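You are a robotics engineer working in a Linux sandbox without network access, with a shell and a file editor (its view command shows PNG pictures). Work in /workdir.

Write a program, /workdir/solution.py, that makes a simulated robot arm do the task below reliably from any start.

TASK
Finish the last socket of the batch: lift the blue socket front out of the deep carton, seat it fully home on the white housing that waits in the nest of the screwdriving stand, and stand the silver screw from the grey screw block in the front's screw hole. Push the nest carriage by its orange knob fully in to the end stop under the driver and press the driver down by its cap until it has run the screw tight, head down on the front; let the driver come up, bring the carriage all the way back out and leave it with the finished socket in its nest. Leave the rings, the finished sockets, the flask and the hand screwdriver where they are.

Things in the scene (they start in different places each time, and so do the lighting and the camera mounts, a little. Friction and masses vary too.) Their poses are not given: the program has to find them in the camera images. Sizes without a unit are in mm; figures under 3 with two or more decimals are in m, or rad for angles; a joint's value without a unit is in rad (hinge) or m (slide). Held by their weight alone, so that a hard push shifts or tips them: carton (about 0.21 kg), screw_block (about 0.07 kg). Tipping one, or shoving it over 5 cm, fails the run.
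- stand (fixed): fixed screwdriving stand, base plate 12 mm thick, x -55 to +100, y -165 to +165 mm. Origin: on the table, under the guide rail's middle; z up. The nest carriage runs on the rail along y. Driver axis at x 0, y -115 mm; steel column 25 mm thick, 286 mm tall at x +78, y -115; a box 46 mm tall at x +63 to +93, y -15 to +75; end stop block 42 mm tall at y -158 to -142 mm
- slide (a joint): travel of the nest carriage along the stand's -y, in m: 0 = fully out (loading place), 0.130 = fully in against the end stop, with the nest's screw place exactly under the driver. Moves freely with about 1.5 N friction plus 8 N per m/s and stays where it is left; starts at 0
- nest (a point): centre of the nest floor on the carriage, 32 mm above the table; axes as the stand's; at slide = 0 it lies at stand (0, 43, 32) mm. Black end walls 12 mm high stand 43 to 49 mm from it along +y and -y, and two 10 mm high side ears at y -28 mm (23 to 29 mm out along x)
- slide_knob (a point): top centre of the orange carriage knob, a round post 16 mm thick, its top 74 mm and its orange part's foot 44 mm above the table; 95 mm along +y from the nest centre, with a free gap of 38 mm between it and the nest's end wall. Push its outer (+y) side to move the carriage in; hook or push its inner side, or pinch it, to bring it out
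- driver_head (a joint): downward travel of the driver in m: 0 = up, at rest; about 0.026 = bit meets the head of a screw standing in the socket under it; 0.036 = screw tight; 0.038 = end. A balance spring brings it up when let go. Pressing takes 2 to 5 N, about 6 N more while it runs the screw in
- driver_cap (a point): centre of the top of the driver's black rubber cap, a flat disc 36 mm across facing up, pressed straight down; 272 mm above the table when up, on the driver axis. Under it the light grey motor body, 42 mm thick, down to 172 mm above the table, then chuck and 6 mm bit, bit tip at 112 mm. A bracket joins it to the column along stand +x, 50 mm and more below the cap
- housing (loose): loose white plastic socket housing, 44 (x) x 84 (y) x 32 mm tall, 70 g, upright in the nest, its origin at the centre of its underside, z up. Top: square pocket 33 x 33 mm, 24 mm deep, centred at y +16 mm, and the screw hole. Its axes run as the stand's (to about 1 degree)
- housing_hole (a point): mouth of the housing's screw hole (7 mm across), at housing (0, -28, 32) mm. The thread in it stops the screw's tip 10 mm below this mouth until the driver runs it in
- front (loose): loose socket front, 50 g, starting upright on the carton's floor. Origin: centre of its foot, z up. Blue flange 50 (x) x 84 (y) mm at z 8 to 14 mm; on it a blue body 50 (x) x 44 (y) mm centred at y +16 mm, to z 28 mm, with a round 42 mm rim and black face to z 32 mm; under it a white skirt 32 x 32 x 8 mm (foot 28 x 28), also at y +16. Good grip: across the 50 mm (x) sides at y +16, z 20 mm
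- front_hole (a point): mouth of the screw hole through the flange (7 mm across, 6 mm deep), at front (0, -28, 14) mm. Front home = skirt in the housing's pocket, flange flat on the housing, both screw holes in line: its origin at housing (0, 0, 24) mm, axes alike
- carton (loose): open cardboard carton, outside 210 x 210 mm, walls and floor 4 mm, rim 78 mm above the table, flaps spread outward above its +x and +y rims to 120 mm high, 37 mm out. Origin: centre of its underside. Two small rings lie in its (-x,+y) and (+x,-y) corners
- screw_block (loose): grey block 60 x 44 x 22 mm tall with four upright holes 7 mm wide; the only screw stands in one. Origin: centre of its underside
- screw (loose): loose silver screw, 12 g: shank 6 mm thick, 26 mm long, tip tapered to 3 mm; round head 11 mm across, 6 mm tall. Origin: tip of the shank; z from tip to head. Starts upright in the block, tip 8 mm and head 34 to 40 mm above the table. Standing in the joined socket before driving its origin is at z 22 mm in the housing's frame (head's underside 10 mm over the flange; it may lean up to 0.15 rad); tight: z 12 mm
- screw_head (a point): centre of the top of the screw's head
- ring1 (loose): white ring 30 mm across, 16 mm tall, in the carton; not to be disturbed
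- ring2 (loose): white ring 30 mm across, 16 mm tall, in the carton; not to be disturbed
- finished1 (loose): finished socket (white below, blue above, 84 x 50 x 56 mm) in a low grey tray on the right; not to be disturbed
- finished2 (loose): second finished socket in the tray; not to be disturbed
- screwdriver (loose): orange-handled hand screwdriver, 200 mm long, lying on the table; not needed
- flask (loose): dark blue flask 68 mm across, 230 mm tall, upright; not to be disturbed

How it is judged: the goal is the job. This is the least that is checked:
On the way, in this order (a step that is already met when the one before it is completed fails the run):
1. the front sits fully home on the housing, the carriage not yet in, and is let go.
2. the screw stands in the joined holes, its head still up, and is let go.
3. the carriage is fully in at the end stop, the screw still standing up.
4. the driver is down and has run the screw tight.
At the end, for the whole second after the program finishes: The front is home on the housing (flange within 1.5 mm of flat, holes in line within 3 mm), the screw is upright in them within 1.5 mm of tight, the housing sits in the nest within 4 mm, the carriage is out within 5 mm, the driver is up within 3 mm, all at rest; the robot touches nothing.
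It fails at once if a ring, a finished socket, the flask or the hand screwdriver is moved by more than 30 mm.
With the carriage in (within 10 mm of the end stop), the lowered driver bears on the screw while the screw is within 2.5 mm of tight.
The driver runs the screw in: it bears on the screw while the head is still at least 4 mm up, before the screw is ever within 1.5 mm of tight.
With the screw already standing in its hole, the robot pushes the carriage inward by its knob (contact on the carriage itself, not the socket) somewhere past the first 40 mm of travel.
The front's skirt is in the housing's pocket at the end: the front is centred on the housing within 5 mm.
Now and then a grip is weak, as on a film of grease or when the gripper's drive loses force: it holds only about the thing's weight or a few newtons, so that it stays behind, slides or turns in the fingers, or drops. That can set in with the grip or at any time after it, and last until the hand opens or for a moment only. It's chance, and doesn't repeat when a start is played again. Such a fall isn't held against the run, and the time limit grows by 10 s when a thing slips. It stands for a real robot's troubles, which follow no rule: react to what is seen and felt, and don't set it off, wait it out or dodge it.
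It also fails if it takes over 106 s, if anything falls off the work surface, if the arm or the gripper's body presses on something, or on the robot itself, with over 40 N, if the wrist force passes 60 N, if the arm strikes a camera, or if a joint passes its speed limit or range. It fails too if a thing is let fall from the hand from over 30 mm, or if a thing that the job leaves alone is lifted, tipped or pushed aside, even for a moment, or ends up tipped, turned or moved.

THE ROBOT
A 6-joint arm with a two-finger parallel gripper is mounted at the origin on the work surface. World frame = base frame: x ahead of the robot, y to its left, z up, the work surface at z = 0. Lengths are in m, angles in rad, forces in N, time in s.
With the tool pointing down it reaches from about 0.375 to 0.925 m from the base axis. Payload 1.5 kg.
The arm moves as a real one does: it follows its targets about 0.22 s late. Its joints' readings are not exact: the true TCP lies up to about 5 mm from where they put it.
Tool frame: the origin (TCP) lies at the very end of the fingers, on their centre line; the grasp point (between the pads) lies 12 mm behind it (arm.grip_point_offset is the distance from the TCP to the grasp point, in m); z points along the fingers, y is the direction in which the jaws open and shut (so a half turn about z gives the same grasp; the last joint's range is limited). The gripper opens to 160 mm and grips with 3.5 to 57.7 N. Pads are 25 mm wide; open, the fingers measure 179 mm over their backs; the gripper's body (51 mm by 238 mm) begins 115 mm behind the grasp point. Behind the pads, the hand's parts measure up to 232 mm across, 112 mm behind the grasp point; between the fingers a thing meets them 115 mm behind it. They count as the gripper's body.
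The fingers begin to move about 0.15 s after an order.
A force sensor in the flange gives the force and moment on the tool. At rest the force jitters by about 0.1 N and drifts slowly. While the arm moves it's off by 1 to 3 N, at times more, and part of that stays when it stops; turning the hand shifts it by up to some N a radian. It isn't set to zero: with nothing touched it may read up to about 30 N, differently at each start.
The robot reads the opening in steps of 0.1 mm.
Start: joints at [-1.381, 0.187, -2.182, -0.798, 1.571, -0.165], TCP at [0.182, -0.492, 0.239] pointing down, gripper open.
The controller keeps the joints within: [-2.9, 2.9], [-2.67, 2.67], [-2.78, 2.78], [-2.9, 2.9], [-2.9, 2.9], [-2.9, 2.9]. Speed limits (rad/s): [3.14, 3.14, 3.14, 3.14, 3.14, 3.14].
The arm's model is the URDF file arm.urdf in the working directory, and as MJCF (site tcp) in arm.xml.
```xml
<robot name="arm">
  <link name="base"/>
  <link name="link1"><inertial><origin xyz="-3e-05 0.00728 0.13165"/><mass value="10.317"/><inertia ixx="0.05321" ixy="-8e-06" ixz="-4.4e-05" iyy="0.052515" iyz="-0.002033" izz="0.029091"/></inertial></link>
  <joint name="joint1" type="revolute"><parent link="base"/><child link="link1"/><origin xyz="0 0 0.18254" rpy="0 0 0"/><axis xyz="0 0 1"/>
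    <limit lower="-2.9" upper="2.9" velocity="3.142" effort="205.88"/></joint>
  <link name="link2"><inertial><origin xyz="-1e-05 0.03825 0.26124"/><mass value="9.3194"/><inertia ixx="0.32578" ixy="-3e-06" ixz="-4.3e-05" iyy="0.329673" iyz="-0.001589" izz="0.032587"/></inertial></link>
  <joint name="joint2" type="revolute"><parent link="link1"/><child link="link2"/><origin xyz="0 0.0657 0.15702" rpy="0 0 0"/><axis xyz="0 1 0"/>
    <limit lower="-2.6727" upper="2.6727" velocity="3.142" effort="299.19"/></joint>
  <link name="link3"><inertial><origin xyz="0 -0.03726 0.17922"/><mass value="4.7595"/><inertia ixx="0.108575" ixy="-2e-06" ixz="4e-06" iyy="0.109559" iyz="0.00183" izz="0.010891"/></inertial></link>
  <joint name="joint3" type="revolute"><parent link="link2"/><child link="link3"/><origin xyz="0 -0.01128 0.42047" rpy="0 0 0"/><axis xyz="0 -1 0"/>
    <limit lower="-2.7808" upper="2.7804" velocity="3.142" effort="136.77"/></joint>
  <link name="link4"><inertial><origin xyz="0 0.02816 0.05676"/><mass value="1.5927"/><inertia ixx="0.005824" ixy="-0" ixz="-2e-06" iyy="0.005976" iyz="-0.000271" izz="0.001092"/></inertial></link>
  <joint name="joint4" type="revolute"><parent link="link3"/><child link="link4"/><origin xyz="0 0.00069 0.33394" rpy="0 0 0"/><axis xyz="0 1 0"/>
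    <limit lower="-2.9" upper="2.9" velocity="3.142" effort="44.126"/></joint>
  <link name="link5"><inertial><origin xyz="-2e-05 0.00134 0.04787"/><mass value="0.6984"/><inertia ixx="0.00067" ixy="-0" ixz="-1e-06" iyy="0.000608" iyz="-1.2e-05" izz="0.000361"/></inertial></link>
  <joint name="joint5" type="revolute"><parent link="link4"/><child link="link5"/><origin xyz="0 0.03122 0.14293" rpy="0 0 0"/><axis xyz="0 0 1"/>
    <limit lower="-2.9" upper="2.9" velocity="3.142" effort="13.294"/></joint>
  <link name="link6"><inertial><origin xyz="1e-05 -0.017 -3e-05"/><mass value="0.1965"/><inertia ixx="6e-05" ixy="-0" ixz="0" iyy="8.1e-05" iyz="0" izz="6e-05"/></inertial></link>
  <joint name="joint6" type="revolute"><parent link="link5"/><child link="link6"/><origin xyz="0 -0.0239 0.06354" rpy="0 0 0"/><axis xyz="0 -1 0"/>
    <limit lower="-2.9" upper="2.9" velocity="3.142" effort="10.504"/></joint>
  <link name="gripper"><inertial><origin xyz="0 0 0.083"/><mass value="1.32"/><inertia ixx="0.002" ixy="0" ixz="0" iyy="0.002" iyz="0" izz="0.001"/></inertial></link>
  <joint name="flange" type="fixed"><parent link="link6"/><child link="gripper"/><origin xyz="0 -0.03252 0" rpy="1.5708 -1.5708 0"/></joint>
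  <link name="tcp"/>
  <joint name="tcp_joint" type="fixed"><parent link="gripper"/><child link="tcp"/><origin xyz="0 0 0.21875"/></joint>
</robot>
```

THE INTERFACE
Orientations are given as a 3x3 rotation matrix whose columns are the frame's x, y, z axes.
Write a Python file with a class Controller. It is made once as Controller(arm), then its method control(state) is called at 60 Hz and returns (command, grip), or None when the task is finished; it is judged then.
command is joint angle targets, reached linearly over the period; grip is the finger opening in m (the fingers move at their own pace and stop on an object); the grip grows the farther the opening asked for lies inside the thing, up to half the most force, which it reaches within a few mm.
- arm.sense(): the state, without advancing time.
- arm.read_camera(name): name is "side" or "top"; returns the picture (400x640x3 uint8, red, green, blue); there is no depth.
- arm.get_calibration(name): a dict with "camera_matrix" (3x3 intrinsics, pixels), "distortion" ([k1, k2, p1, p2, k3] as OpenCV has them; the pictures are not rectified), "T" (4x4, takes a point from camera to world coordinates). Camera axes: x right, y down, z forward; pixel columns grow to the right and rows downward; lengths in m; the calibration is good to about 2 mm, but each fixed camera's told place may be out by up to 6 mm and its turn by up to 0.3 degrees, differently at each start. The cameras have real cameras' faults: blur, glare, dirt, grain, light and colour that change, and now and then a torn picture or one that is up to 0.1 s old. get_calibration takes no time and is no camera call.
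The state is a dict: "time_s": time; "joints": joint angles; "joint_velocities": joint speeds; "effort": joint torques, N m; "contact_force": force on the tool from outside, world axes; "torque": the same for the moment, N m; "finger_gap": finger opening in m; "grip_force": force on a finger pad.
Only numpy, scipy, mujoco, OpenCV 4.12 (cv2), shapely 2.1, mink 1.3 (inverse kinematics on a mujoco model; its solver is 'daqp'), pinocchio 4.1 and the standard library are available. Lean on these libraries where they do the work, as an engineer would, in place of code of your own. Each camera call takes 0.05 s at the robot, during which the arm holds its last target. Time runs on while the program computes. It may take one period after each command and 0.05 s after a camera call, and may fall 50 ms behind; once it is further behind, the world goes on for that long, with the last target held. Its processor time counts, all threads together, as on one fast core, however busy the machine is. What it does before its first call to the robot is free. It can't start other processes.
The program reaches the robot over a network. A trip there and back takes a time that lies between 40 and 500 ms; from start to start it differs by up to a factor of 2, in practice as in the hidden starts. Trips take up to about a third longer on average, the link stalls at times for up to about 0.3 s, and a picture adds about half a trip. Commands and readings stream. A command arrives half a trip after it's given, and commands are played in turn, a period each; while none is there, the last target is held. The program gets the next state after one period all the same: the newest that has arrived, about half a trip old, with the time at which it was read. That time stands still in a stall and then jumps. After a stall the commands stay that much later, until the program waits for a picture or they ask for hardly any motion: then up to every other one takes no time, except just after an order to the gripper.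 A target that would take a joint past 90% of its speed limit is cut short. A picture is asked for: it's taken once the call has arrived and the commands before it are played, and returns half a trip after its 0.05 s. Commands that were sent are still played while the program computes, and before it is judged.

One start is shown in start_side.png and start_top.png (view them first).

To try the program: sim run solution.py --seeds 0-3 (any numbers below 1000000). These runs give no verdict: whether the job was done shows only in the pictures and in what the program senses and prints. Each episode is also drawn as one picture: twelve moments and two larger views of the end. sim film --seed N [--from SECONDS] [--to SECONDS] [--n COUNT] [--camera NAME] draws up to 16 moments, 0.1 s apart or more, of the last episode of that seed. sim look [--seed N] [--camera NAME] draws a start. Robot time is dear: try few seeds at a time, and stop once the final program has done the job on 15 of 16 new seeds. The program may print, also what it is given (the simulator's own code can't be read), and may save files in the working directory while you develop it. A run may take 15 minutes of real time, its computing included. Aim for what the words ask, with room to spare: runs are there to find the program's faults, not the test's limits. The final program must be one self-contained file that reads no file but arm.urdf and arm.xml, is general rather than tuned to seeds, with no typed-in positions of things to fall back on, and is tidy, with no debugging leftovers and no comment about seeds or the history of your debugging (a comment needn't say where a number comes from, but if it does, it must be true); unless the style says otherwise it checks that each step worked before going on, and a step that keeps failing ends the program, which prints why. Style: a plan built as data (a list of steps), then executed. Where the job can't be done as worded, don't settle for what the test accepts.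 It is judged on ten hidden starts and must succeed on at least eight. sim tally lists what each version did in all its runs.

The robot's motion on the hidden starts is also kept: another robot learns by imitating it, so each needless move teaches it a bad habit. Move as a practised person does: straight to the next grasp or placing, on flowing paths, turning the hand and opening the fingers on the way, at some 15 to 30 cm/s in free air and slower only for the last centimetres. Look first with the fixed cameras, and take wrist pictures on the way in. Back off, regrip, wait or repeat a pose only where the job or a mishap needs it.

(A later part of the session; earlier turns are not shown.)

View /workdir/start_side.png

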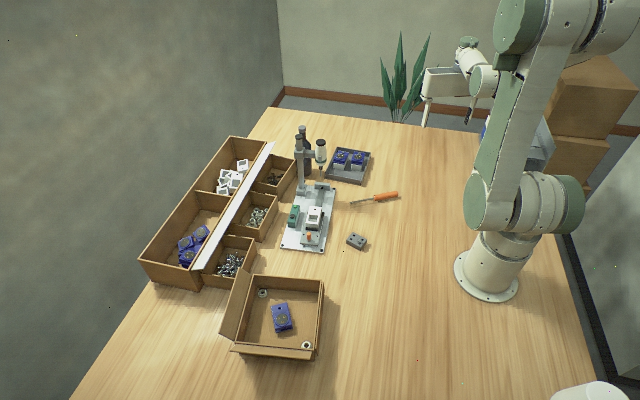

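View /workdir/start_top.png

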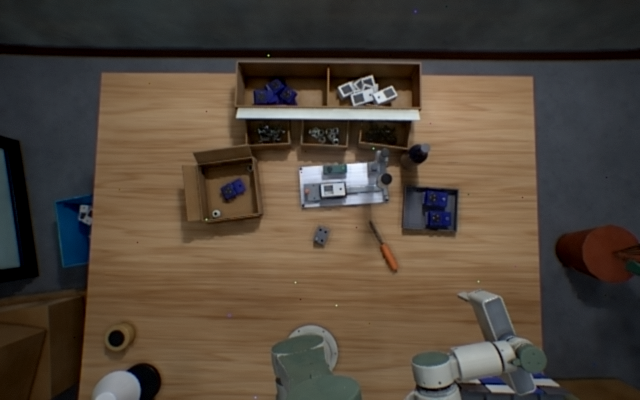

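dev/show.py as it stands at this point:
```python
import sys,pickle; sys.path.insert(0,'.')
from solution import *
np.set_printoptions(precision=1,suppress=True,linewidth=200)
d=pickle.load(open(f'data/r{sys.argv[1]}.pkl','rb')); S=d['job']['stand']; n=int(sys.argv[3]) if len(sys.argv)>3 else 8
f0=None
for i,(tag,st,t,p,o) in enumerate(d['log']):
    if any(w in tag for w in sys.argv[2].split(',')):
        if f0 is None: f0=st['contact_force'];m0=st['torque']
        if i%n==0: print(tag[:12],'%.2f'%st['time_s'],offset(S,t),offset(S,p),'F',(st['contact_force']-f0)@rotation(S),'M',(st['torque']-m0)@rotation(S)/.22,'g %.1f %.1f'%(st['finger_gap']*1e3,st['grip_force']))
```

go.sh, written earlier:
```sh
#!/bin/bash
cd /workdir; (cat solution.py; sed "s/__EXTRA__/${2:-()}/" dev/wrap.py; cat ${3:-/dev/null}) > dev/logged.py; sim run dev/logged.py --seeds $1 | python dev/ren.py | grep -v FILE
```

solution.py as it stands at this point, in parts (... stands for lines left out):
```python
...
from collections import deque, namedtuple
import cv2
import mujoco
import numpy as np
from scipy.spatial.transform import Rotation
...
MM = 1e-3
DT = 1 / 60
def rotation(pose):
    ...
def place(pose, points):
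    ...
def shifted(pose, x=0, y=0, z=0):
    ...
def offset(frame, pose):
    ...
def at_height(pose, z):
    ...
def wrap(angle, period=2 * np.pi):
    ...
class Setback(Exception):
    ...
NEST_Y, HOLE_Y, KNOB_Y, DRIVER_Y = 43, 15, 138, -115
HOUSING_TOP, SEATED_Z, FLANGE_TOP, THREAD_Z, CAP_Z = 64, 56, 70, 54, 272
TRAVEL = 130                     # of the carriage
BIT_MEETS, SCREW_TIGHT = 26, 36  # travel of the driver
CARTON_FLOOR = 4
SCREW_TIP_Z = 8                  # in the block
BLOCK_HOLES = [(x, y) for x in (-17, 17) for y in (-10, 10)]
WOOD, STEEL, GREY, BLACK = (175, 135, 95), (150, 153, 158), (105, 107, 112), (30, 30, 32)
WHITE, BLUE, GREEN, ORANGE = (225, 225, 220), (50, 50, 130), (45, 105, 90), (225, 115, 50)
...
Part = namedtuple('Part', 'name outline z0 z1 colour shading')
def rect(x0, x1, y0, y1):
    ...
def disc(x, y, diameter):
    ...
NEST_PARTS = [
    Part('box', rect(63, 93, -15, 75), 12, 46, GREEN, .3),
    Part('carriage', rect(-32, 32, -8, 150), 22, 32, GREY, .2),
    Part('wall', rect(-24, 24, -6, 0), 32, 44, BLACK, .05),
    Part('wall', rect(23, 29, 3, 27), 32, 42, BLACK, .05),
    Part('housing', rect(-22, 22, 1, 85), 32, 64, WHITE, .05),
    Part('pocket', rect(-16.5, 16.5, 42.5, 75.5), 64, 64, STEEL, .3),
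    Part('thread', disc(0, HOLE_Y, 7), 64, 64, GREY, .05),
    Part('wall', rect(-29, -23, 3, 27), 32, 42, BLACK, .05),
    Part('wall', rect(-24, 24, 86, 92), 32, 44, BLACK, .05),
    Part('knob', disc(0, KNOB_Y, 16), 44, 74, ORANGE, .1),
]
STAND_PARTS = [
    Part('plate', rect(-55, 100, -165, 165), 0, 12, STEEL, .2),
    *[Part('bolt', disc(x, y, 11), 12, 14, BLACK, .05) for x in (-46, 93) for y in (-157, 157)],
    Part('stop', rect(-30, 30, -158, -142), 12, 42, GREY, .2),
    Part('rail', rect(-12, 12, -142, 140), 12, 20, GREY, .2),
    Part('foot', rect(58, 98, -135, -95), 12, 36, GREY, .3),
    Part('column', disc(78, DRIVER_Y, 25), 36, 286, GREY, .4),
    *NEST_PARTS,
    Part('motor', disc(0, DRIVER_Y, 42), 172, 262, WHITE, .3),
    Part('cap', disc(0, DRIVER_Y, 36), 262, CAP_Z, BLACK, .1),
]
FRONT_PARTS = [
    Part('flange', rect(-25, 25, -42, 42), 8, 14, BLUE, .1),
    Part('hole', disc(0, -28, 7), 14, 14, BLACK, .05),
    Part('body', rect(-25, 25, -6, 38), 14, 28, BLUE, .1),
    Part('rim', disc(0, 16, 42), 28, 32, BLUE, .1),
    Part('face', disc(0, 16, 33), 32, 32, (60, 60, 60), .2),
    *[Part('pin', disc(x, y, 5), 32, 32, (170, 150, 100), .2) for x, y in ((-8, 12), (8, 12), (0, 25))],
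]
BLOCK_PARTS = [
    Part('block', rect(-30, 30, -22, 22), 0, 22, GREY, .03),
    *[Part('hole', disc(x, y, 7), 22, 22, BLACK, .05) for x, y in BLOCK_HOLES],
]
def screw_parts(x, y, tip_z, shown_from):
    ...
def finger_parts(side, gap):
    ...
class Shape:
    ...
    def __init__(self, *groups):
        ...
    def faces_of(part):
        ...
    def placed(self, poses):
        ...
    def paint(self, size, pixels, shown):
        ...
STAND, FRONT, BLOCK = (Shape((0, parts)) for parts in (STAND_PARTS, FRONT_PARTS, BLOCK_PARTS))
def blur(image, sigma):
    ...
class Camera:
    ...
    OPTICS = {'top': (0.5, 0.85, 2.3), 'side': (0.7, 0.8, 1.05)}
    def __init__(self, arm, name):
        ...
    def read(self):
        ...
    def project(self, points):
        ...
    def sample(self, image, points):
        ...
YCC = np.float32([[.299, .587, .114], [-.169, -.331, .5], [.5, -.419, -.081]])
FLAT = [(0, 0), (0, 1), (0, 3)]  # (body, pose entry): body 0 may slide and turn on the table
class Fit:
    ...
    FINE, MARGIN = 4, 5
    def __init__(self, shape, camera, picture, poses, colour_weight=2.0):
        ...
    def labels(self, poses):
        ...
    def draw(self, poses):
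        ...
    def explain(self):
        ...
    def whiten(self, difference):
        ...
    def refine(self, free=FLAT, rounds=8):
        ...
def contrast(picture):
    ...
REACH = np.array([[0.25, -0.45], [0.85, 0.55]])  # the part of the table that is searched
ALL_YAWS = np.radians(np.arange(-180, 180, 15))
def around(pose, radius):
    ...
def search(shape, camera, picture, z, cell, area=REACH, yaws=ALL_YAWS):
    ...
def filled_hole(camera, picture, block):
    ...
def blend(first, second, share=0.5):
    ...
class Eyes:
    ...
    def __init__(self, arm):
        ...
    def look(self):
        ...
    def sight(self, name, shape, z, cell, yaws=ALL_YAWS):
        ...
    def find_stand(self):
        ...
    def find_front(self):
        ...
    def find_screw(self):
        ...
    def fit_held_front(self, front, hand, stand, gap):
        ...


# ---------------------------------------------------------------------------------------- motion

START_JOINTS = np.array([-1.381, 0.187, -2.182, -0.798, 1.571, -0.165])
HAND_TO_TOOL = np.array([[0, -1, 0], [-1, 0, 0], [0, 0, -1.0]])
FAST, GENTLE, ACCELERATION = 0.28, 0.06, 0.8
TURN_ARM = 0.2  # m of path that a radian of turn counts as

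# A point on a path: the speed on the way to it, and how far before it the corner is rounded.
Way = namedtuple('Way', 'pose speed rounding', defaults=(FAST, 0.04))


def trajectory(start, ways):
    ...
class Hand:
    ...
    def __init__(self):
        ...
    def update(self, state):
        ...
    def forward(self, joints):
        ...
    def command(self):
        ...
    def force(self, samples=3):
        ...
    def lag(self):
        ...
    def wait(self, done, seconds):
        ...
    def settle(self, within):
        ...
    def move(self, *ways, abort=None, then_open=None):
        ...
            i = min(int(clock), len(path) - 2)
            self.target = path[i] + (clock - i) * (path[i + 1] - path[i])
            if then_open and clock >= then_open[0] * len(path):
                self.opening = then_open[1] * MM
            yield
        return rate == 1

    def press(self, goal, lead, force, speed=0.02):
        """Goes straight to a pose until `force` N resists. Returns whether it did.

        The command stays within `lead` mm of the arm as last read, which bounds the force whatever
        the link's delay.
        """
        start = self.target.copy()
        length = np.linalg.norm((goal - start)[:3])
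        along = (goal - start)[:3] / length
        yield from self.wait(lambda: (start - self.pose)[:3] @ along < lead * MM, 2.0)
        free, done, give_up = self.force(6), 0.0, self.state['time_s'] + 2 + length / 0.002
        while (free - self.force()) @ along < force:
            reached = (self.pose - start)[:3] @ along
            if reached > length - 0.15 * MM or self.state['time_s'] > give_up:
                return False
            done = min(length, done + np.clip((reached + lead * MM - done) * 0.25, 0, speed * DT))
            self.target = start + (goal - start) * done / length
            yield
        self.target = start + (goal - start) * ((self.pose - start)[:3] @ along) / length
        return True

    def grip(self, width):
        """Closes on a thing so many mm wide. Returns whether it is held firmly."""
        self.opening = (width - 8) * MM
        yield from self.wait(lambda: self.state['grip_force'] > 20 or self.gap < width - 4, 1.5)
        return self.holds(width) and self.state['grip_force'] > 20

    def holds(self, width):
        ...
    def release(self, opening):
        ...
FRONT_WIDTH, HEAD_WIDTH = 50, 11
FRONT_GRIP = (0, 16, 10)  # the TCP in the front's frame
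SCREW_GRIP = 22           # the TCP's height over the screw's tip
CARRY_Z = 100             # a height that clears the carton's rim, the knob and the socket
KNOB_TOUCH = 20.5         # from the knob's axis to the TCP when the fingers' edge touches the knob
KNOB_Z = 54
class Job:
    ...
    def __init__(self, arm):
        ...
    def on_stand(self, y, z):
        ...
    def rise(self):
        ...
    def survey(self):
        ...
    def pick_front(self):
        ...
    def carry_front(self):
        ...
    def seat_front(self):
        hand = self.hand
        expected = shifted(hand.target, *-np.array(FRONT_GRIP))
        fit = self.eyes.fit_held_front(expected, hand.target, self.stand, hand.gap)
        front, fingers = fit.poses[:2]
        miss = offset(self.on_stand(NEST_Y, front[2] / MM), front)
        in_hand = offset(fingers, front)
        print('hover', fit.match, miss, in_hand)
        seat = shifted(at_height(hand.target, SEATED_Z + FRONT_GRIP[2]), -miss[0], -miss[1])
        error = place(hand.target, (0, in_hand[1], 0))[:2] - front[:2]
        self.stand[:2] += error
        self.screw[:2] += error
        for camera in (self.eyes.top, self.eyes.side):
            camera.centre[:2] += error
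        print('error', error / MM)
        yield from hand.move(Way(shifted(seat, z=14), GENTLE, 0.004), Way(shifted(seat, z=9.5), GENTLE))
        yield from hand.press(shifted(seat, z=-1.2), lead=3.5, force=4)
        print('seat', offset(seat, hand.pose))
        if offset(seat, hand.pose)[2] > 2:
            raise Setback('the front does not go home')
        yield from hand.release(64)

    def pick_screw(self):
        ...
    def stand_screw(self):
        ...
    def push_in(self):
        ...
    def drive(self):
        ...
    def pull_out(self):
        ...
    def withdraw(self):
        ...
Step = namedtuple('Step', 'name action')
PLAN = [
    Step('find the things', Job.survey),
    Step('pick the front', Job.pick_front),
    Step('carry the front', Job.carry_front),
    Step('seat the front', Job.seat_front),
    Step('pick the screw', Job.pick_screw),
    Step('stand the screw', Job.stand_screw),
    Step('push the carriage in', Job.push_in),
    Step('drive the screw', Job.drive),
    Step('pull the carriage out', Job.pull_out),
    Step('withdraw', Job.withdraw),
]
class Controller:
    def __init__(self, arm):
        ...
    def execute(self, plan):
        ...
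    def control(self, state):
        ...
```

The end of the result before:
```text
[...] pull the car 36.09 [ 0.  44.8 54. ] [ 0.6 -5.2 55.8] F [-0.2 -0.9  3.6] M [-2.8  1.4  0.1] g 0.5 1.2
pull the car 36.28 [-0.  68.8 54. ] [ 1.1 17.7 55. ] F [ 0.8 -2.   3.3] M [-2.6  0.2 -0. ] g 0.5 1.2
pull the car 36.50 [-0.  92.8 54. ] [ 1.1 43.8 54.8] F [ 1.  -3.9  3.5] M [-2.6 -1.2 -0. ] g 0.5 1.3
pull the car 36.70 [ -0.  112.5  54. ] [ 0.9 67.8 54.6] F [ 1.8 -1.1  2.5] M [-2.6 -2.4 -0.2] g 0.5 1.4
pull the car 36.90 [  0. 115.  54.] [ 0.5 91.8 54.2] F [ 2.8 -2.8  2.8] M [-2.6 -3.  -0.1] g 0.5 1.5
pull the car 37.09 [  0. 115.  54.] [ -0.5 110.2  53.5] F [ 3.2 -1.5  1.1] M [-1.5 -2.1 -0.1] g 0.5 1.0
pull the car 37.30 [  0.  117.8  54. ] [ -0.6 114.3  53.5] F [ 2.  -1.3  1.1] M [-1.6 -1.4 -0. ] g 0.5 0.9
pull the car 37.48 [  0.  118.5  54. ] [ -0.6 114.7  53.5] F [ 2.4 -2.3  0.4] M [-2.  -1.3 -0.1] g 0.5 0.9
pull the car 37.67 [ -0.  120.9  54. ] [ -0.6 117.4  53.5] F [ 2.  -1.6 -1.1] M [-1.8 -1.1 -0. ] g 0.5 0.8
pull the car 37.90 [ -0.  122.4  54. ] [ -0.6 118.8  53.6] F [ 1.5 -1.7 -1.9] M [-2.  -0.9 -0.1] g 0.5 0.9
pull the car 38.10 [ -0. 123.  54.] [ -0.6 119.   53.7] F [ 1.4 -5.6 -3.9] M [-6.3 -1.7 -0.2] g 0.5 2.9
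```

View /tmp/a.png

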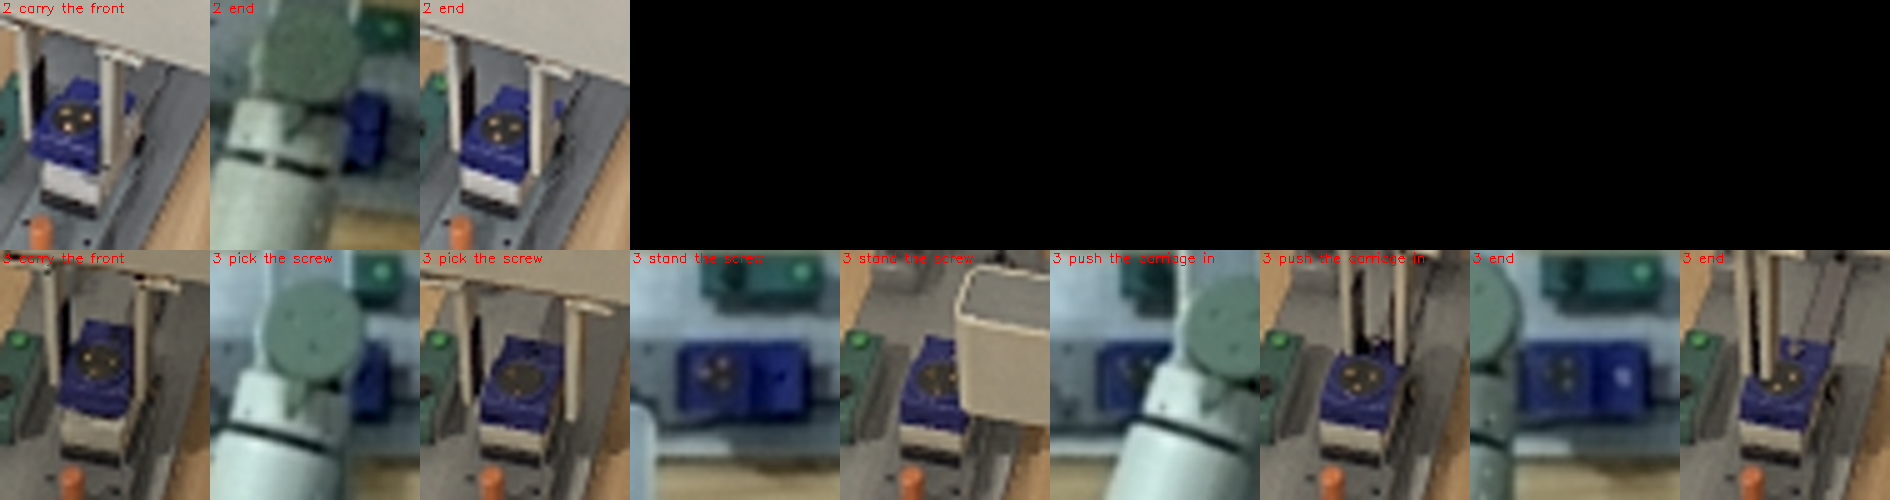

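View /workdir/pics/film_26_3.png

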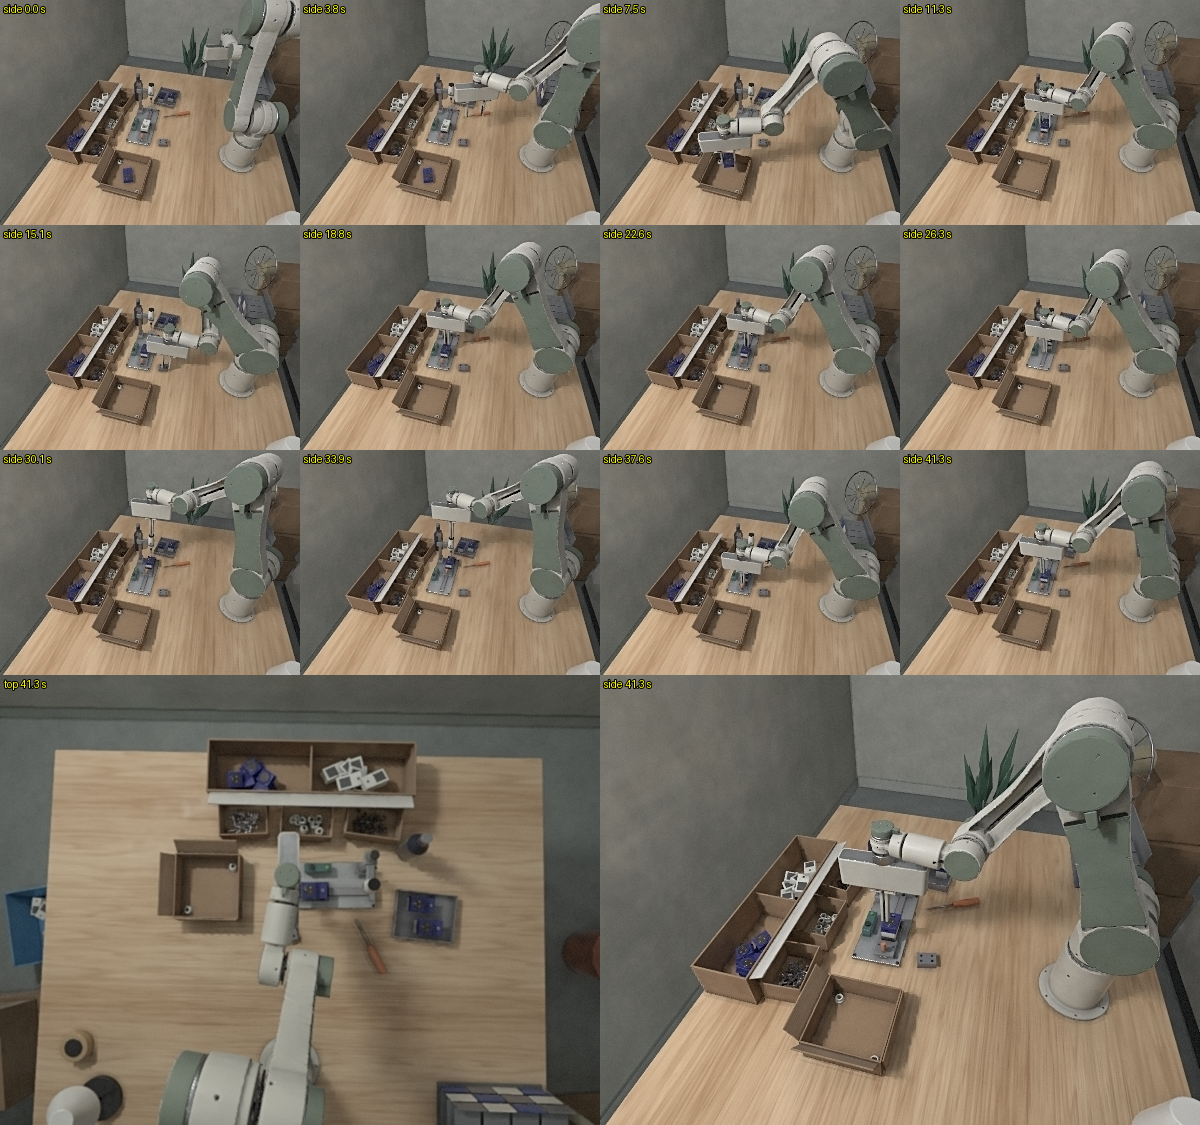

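```bash
cd /workdir; python dev/show.py 2 seat 1 | tail -12; python - <<'E'
s=open('solution.py').read()
a=s.index('    def press(self'); b=s.index('    def grip(self')
s=s[:a]+'''    def press(self, goal, lead, force):
        """Goes slowly and straight to a pose until `force` N resists. Returns whether it did.

        The command stays within `lead` mm of the arm as last read, which bounds the force whatever
        the link's delay. Nothing may be in the way before the present target.
        """
        start = self.target.copy()
        length = np.linalg.norm(offset(start, goal))
        along = (goal - start)[:3] / (length * MM)
        free, done, give_up = self.force(6), 0.0, self.state['time_s'] + 3 + length / 2
        while True:
            reached = (self.pose - start)[:3] @ along / MM
            if reached < -0.5:
                free = self.force(6)
            if (free - self.force()) @ along > force:
                self.target = start + (goal - start) * reached / length
                return True
            if reached > length - 0.2 or self.state['time_s'] > give_up:
                return False
            done = min(length, done + np.clip((max(reached, 0) + lead - done) * 0.25, 0, lead * DT / LAG))
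            self.target = start + (goal - start) * done / length
            yield

'''+s[b:]
s=s.replace("TURN_ARM = 0.2 ","LAG = 0.5       # s from a command to the reading that shows it, roughly\nTURN_ARM = 0.2 ")
s=s.replace("yield from hand.press(shifted(seat, z=-1.2), lead=3.5, force=4)","yield from hand.press(shifted(seat, z=-0.6), lead=4, force=16)")
s=s.replace("length / 2\n","length / lead\n").replace("+ 3 + length","+ 1.5 + length")
open('solution.py','w').write(s)
E
dev/go.sh 2,4-10 "('pick the screw','stand the screw','push the carriage in')" | grep -v -e '--' -e drawn
```

```text
seat the fro 11.47 [-0.  58.2 68.4] [ 0.2 58.2 71.5] F [ 0.2 -0.7  0.7] M [-0.2 -0.  -0. ] g 49.9 28.9
seat the fro 11.49 [-0.  58.2 68.3] [ 0.2 58.2 71.3] F [ 0.2 -0.4  0. ] M [-0.1 -0.  -0.1] g 49.9 28.9
seat the fro 11.52 [-0.  58.2 68.1] [ 0.1 58.2 71.1] F [ 0.8 -0.3 -0.1] M [-0.1 -0.  -0. ] g 49.9 28.9
seat the fro 11.53 [-0.  58.2 67.9] [ 0.1 58.2 70.9] F [ 0.4 -0.1  0.5] M [-0.1 -0.1  0. ] g 49.9 28.9
seat the fro 11.53 [-0.  58.2 67.8] [ 0.1 58.2 70.9] F [ 0.4 -0.1  0.5] M [-0.1 -0.1  0. ] g 49.9 28.9
seat the fro 11.54 [-0.  58.2 67.7] [ 0.1 58.2 70.8] F [ 0.1 -0.1  1.7] M [-0.2  0.3 -0.1] g 49.9 28.8
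seat the fro 11.56 [-0.  58.2 67.5] [ 0.2 58.2 70.7] F [-0.3  0.4  2.5] M [-0.3  0.5 -0.2] g 49.9 28.9
seat the fro 11.57 [-0.  58.2 67.5] [ 0.4 58.1 70.7] F [-0.1  0.1  2.6] M [-0.4  0.6 -0.2] g 49.9 28.9
seat the fro 11.61 [-0.  58.2 67.4] [ 0.7 58.1 70.7] F [-0.5  0.8  3. ] M [-0.4  0.5 -0.2] g 49.9 28.8
seat the fro 11.62 [-0.  58.2 67.3] [ 0.8 58.1 70.6] F [0.3 0.9 3.4] M [-0.5  0.7 -0.3] g 49.9 28.8
seat the fro 11.64 [-0.  58.2 67.3] [ 0.8 58.  70.5] F [-0.6  1.1  4.2] M [-0.6  0.9 -0.2] g 49.9 28.8
seat the fro 11.66 [-0.  58.2 70.5] [ 0.9 57.9 70.5] F [-1.   0.7  5.3] M [-0.8  1.2 -0.3] g 49.9 28.9
seed 2: ran (46.24 s, 1.01 s of it while the program computed)
  peaks (forces smoothed over 0.04 s; joint_speed as a share of its limit): {'wrist_N': 29.94, 'joint_speed': 0.33}
  printed:
    [ 0.595 -0.102  0.    -0.123  0.   ] [0.565 0.302 0.004 0.027 0.   ] [0.424 0.055 0.008]
    hover 0.9402588 [7.393 1.34  0.   ] [ -0.095 -17.215 -10.   ]
    error [-7.65  -1.628]
    seat [ 0.772 -0.307  0.329]
    try 0 False [-0.021  0.047 -3.848]
    screw True [  0.594  -0.101 -16.809]
    stop True [-0.359 -3.303 -0.247]
    drive True [  0.698   0.359 -34.85 ]
    out True [-0.559  1.081 -0.409]
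seed 4: ran (46.34 s, 0.89 s of it while the program computed)
  peaks (forces smoothed over 0.04 s; joint_speed as a share of its limit): {'wrist_N': 29.09, 'joint_speed': 0.34}
  printed:
    [ 0.617 -0.094  0.    -0.128  0.   ] [ 0.588  0.298  0.004 -0.126  0.   ] [0.416 0.007 0.008]
    hover 0.8581281 [-3.144  1.771  0.   ] [ -0.766 -14.471 -10.   ]
    error [ 3.087 -0.64 ]
    seat [ 0.991 -0.213  0.495]
    try 0 True [ 0.694 -0.108 -1.249]
    try 3 False [-0.027  3.007 -3.825]
    screw True [  0.375   2.996 -16.683]
    stop True [-0.398 -0.487 -0.332]
    drive True [  0.688   0.488 -34.803]
    out True [-0.558  1.043 -0.434]
seed 5: ran (41.8 s, 0.97 s of it while the program computed)
  peaks (forces smoothed over 0.04 s; joint_speed as a share of its limit): {'wrist_N': 28.08, 'joint_speed': 0.33}
  printed:
    [ 0.614 -0.079  0.    -0.064  0.   ] [0.547 0.319 0.004 0.233 0.   ] [0.421 0.043 0.008]
    hover 0.96632516 [-0.197 -0.226  0.   ] [ -0.359 -14.429 -10.   ]
    error [0.311 1.781]
    seat [ 0.197 -0.007 -0.425]
    try 0 False [-0.037  0.037 -3.817]
    screw True [  0.506  -0.191 -16.842]
    stop True [-0.41  -1.909 -0.296]
    drive True [  0.718   0.391 -34.698]
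    out True [-0.159  1.116 -0.116]
seed 6: ran (13.52 s, 0.92 s of it while the program computed)
  peaks (forces smoothed over 0.04 s; joint_speed as a share of its limit): {'wrist_N': 29.25, 'joint_speed': 0.26}
  printed:
    [ 0.596 -0.125  0.     0.088  0.   ] [0.551 0.29  0.004 0.113 0.   ] [0.425 0.003 0.008]
    hover 0.8666729 [-1.482  6.442  0.   ] [ -2.029  -3.664 -10.   ]
    error [0.96  6.001]
    seat [ 1.929 -2.58   4.698]
    Stopped at "seat the front": the front does not go home
seed 7: ran (43.19 s, 1.18 s of it while the program computed)
  peaks (forces smoothed over 0.04 s; joint_speed as a share of its limit): {'wrist_N': 30.91, 'joint_speed': 0.36}
  printed:
    [ 0.605 -0.074  0.    -0.081  0.   ] [ 0.581  0.285  0.004 -0.01   0.   ] [0.412 0.006 0.008]
    hover 0.81015766 [ 1.201 -2.007  0.   ] [  0.738 -17.632 -10.   ]
    error [-1.167  0.47 ]
    seat [ 0.642 -0.528  0.421]
    try 0 False [-0.046  0.048 -3.867]
    screw True [  0.516  -0.169 -16.841]
    stop True [-0.468 -0.192 -0.374]
    drive True [  0.698   0.397 -34.857]
    out True [-0.585  0.89  -0.446]
seed 8: ran (44.38 s, 0.83 s of it while the program computed)
  peaks (forces smoothed over 0.04 s; joint_speed as a share of its limit): {'wrist_N': 29.73, 'joint_speed': 0.35}
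  printed:
    [ 0.59  -0.076  0.     0.083  0.   ] [ 0.539  0.273  0.004 -0.133  0.   ] [ 0.413 -0.025  0.008]
    hover 0.86144793 [-1.246 -0.205  0.   ] [  0.078  -6.62  -10.   ]
    error [0.446 9.655]
    seat [ 1.129 -0.454  0.582]
    try 0 False [ 0.008  0.116 -3.83 ]
    screw True [  0.514  -0.126 -16.818]
    stop True [-0.011 -3.756 -0.386]
    drive True [  0.731   0.32  -34.837]
    out True [-0.107  1.542  0.048]
seed 9: ran (35.14 s, 0.88 s of it while the program computed)
  peaks (forces smoothed over 0.04 s; joint_speed as a share of its limit): {'wrist_N': 9.07, 'joint_speed': 0.31}
  printed:
    [ 0.621 -0.1    0.     0.089  0.   ] [0.536 0.302 0.004 0.137 0.   ] [0.43  0.059 0.008]
    hover 0.93900377 [3.199 2.399 0.   ] [ -1.292 -14.175 -10.   ]
    error [-3.136 -0.855]
    seat [ 0.847 -0.435  0.48 ]
    try 0 False [-0.157  0.116 -3.811]
    screw True [  0.565  -0.158 -16.731]
    stop False [ 0.155 -7.11  -0.225]
    Stopped at "push the carriage in": the end stop was not felt
seed 10: ran (13.18 s, 0.84 s of it while the program computed)
  peaks (forces smoothed over 0.04 s; joint_speed as a share of its limit): {'wrist_N': 16.55, 'joint_speed': 0.24}
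  printed:
    [ 0.62  -0.107  0.    -0.107  0.   ] [0.57  0.314 0.004 0.339 0.   ] [ 0.419 -0.003  0.008]
    hover 0.9081845 [-1.497 -1.208  0.   ] [ -1.298 -15.92  -10.   ]
    error [1.626 1.121]
    seat [ 3.455 -0.232  7.951]
    Stopped at "seat the front": the front does not go home
8 run
```

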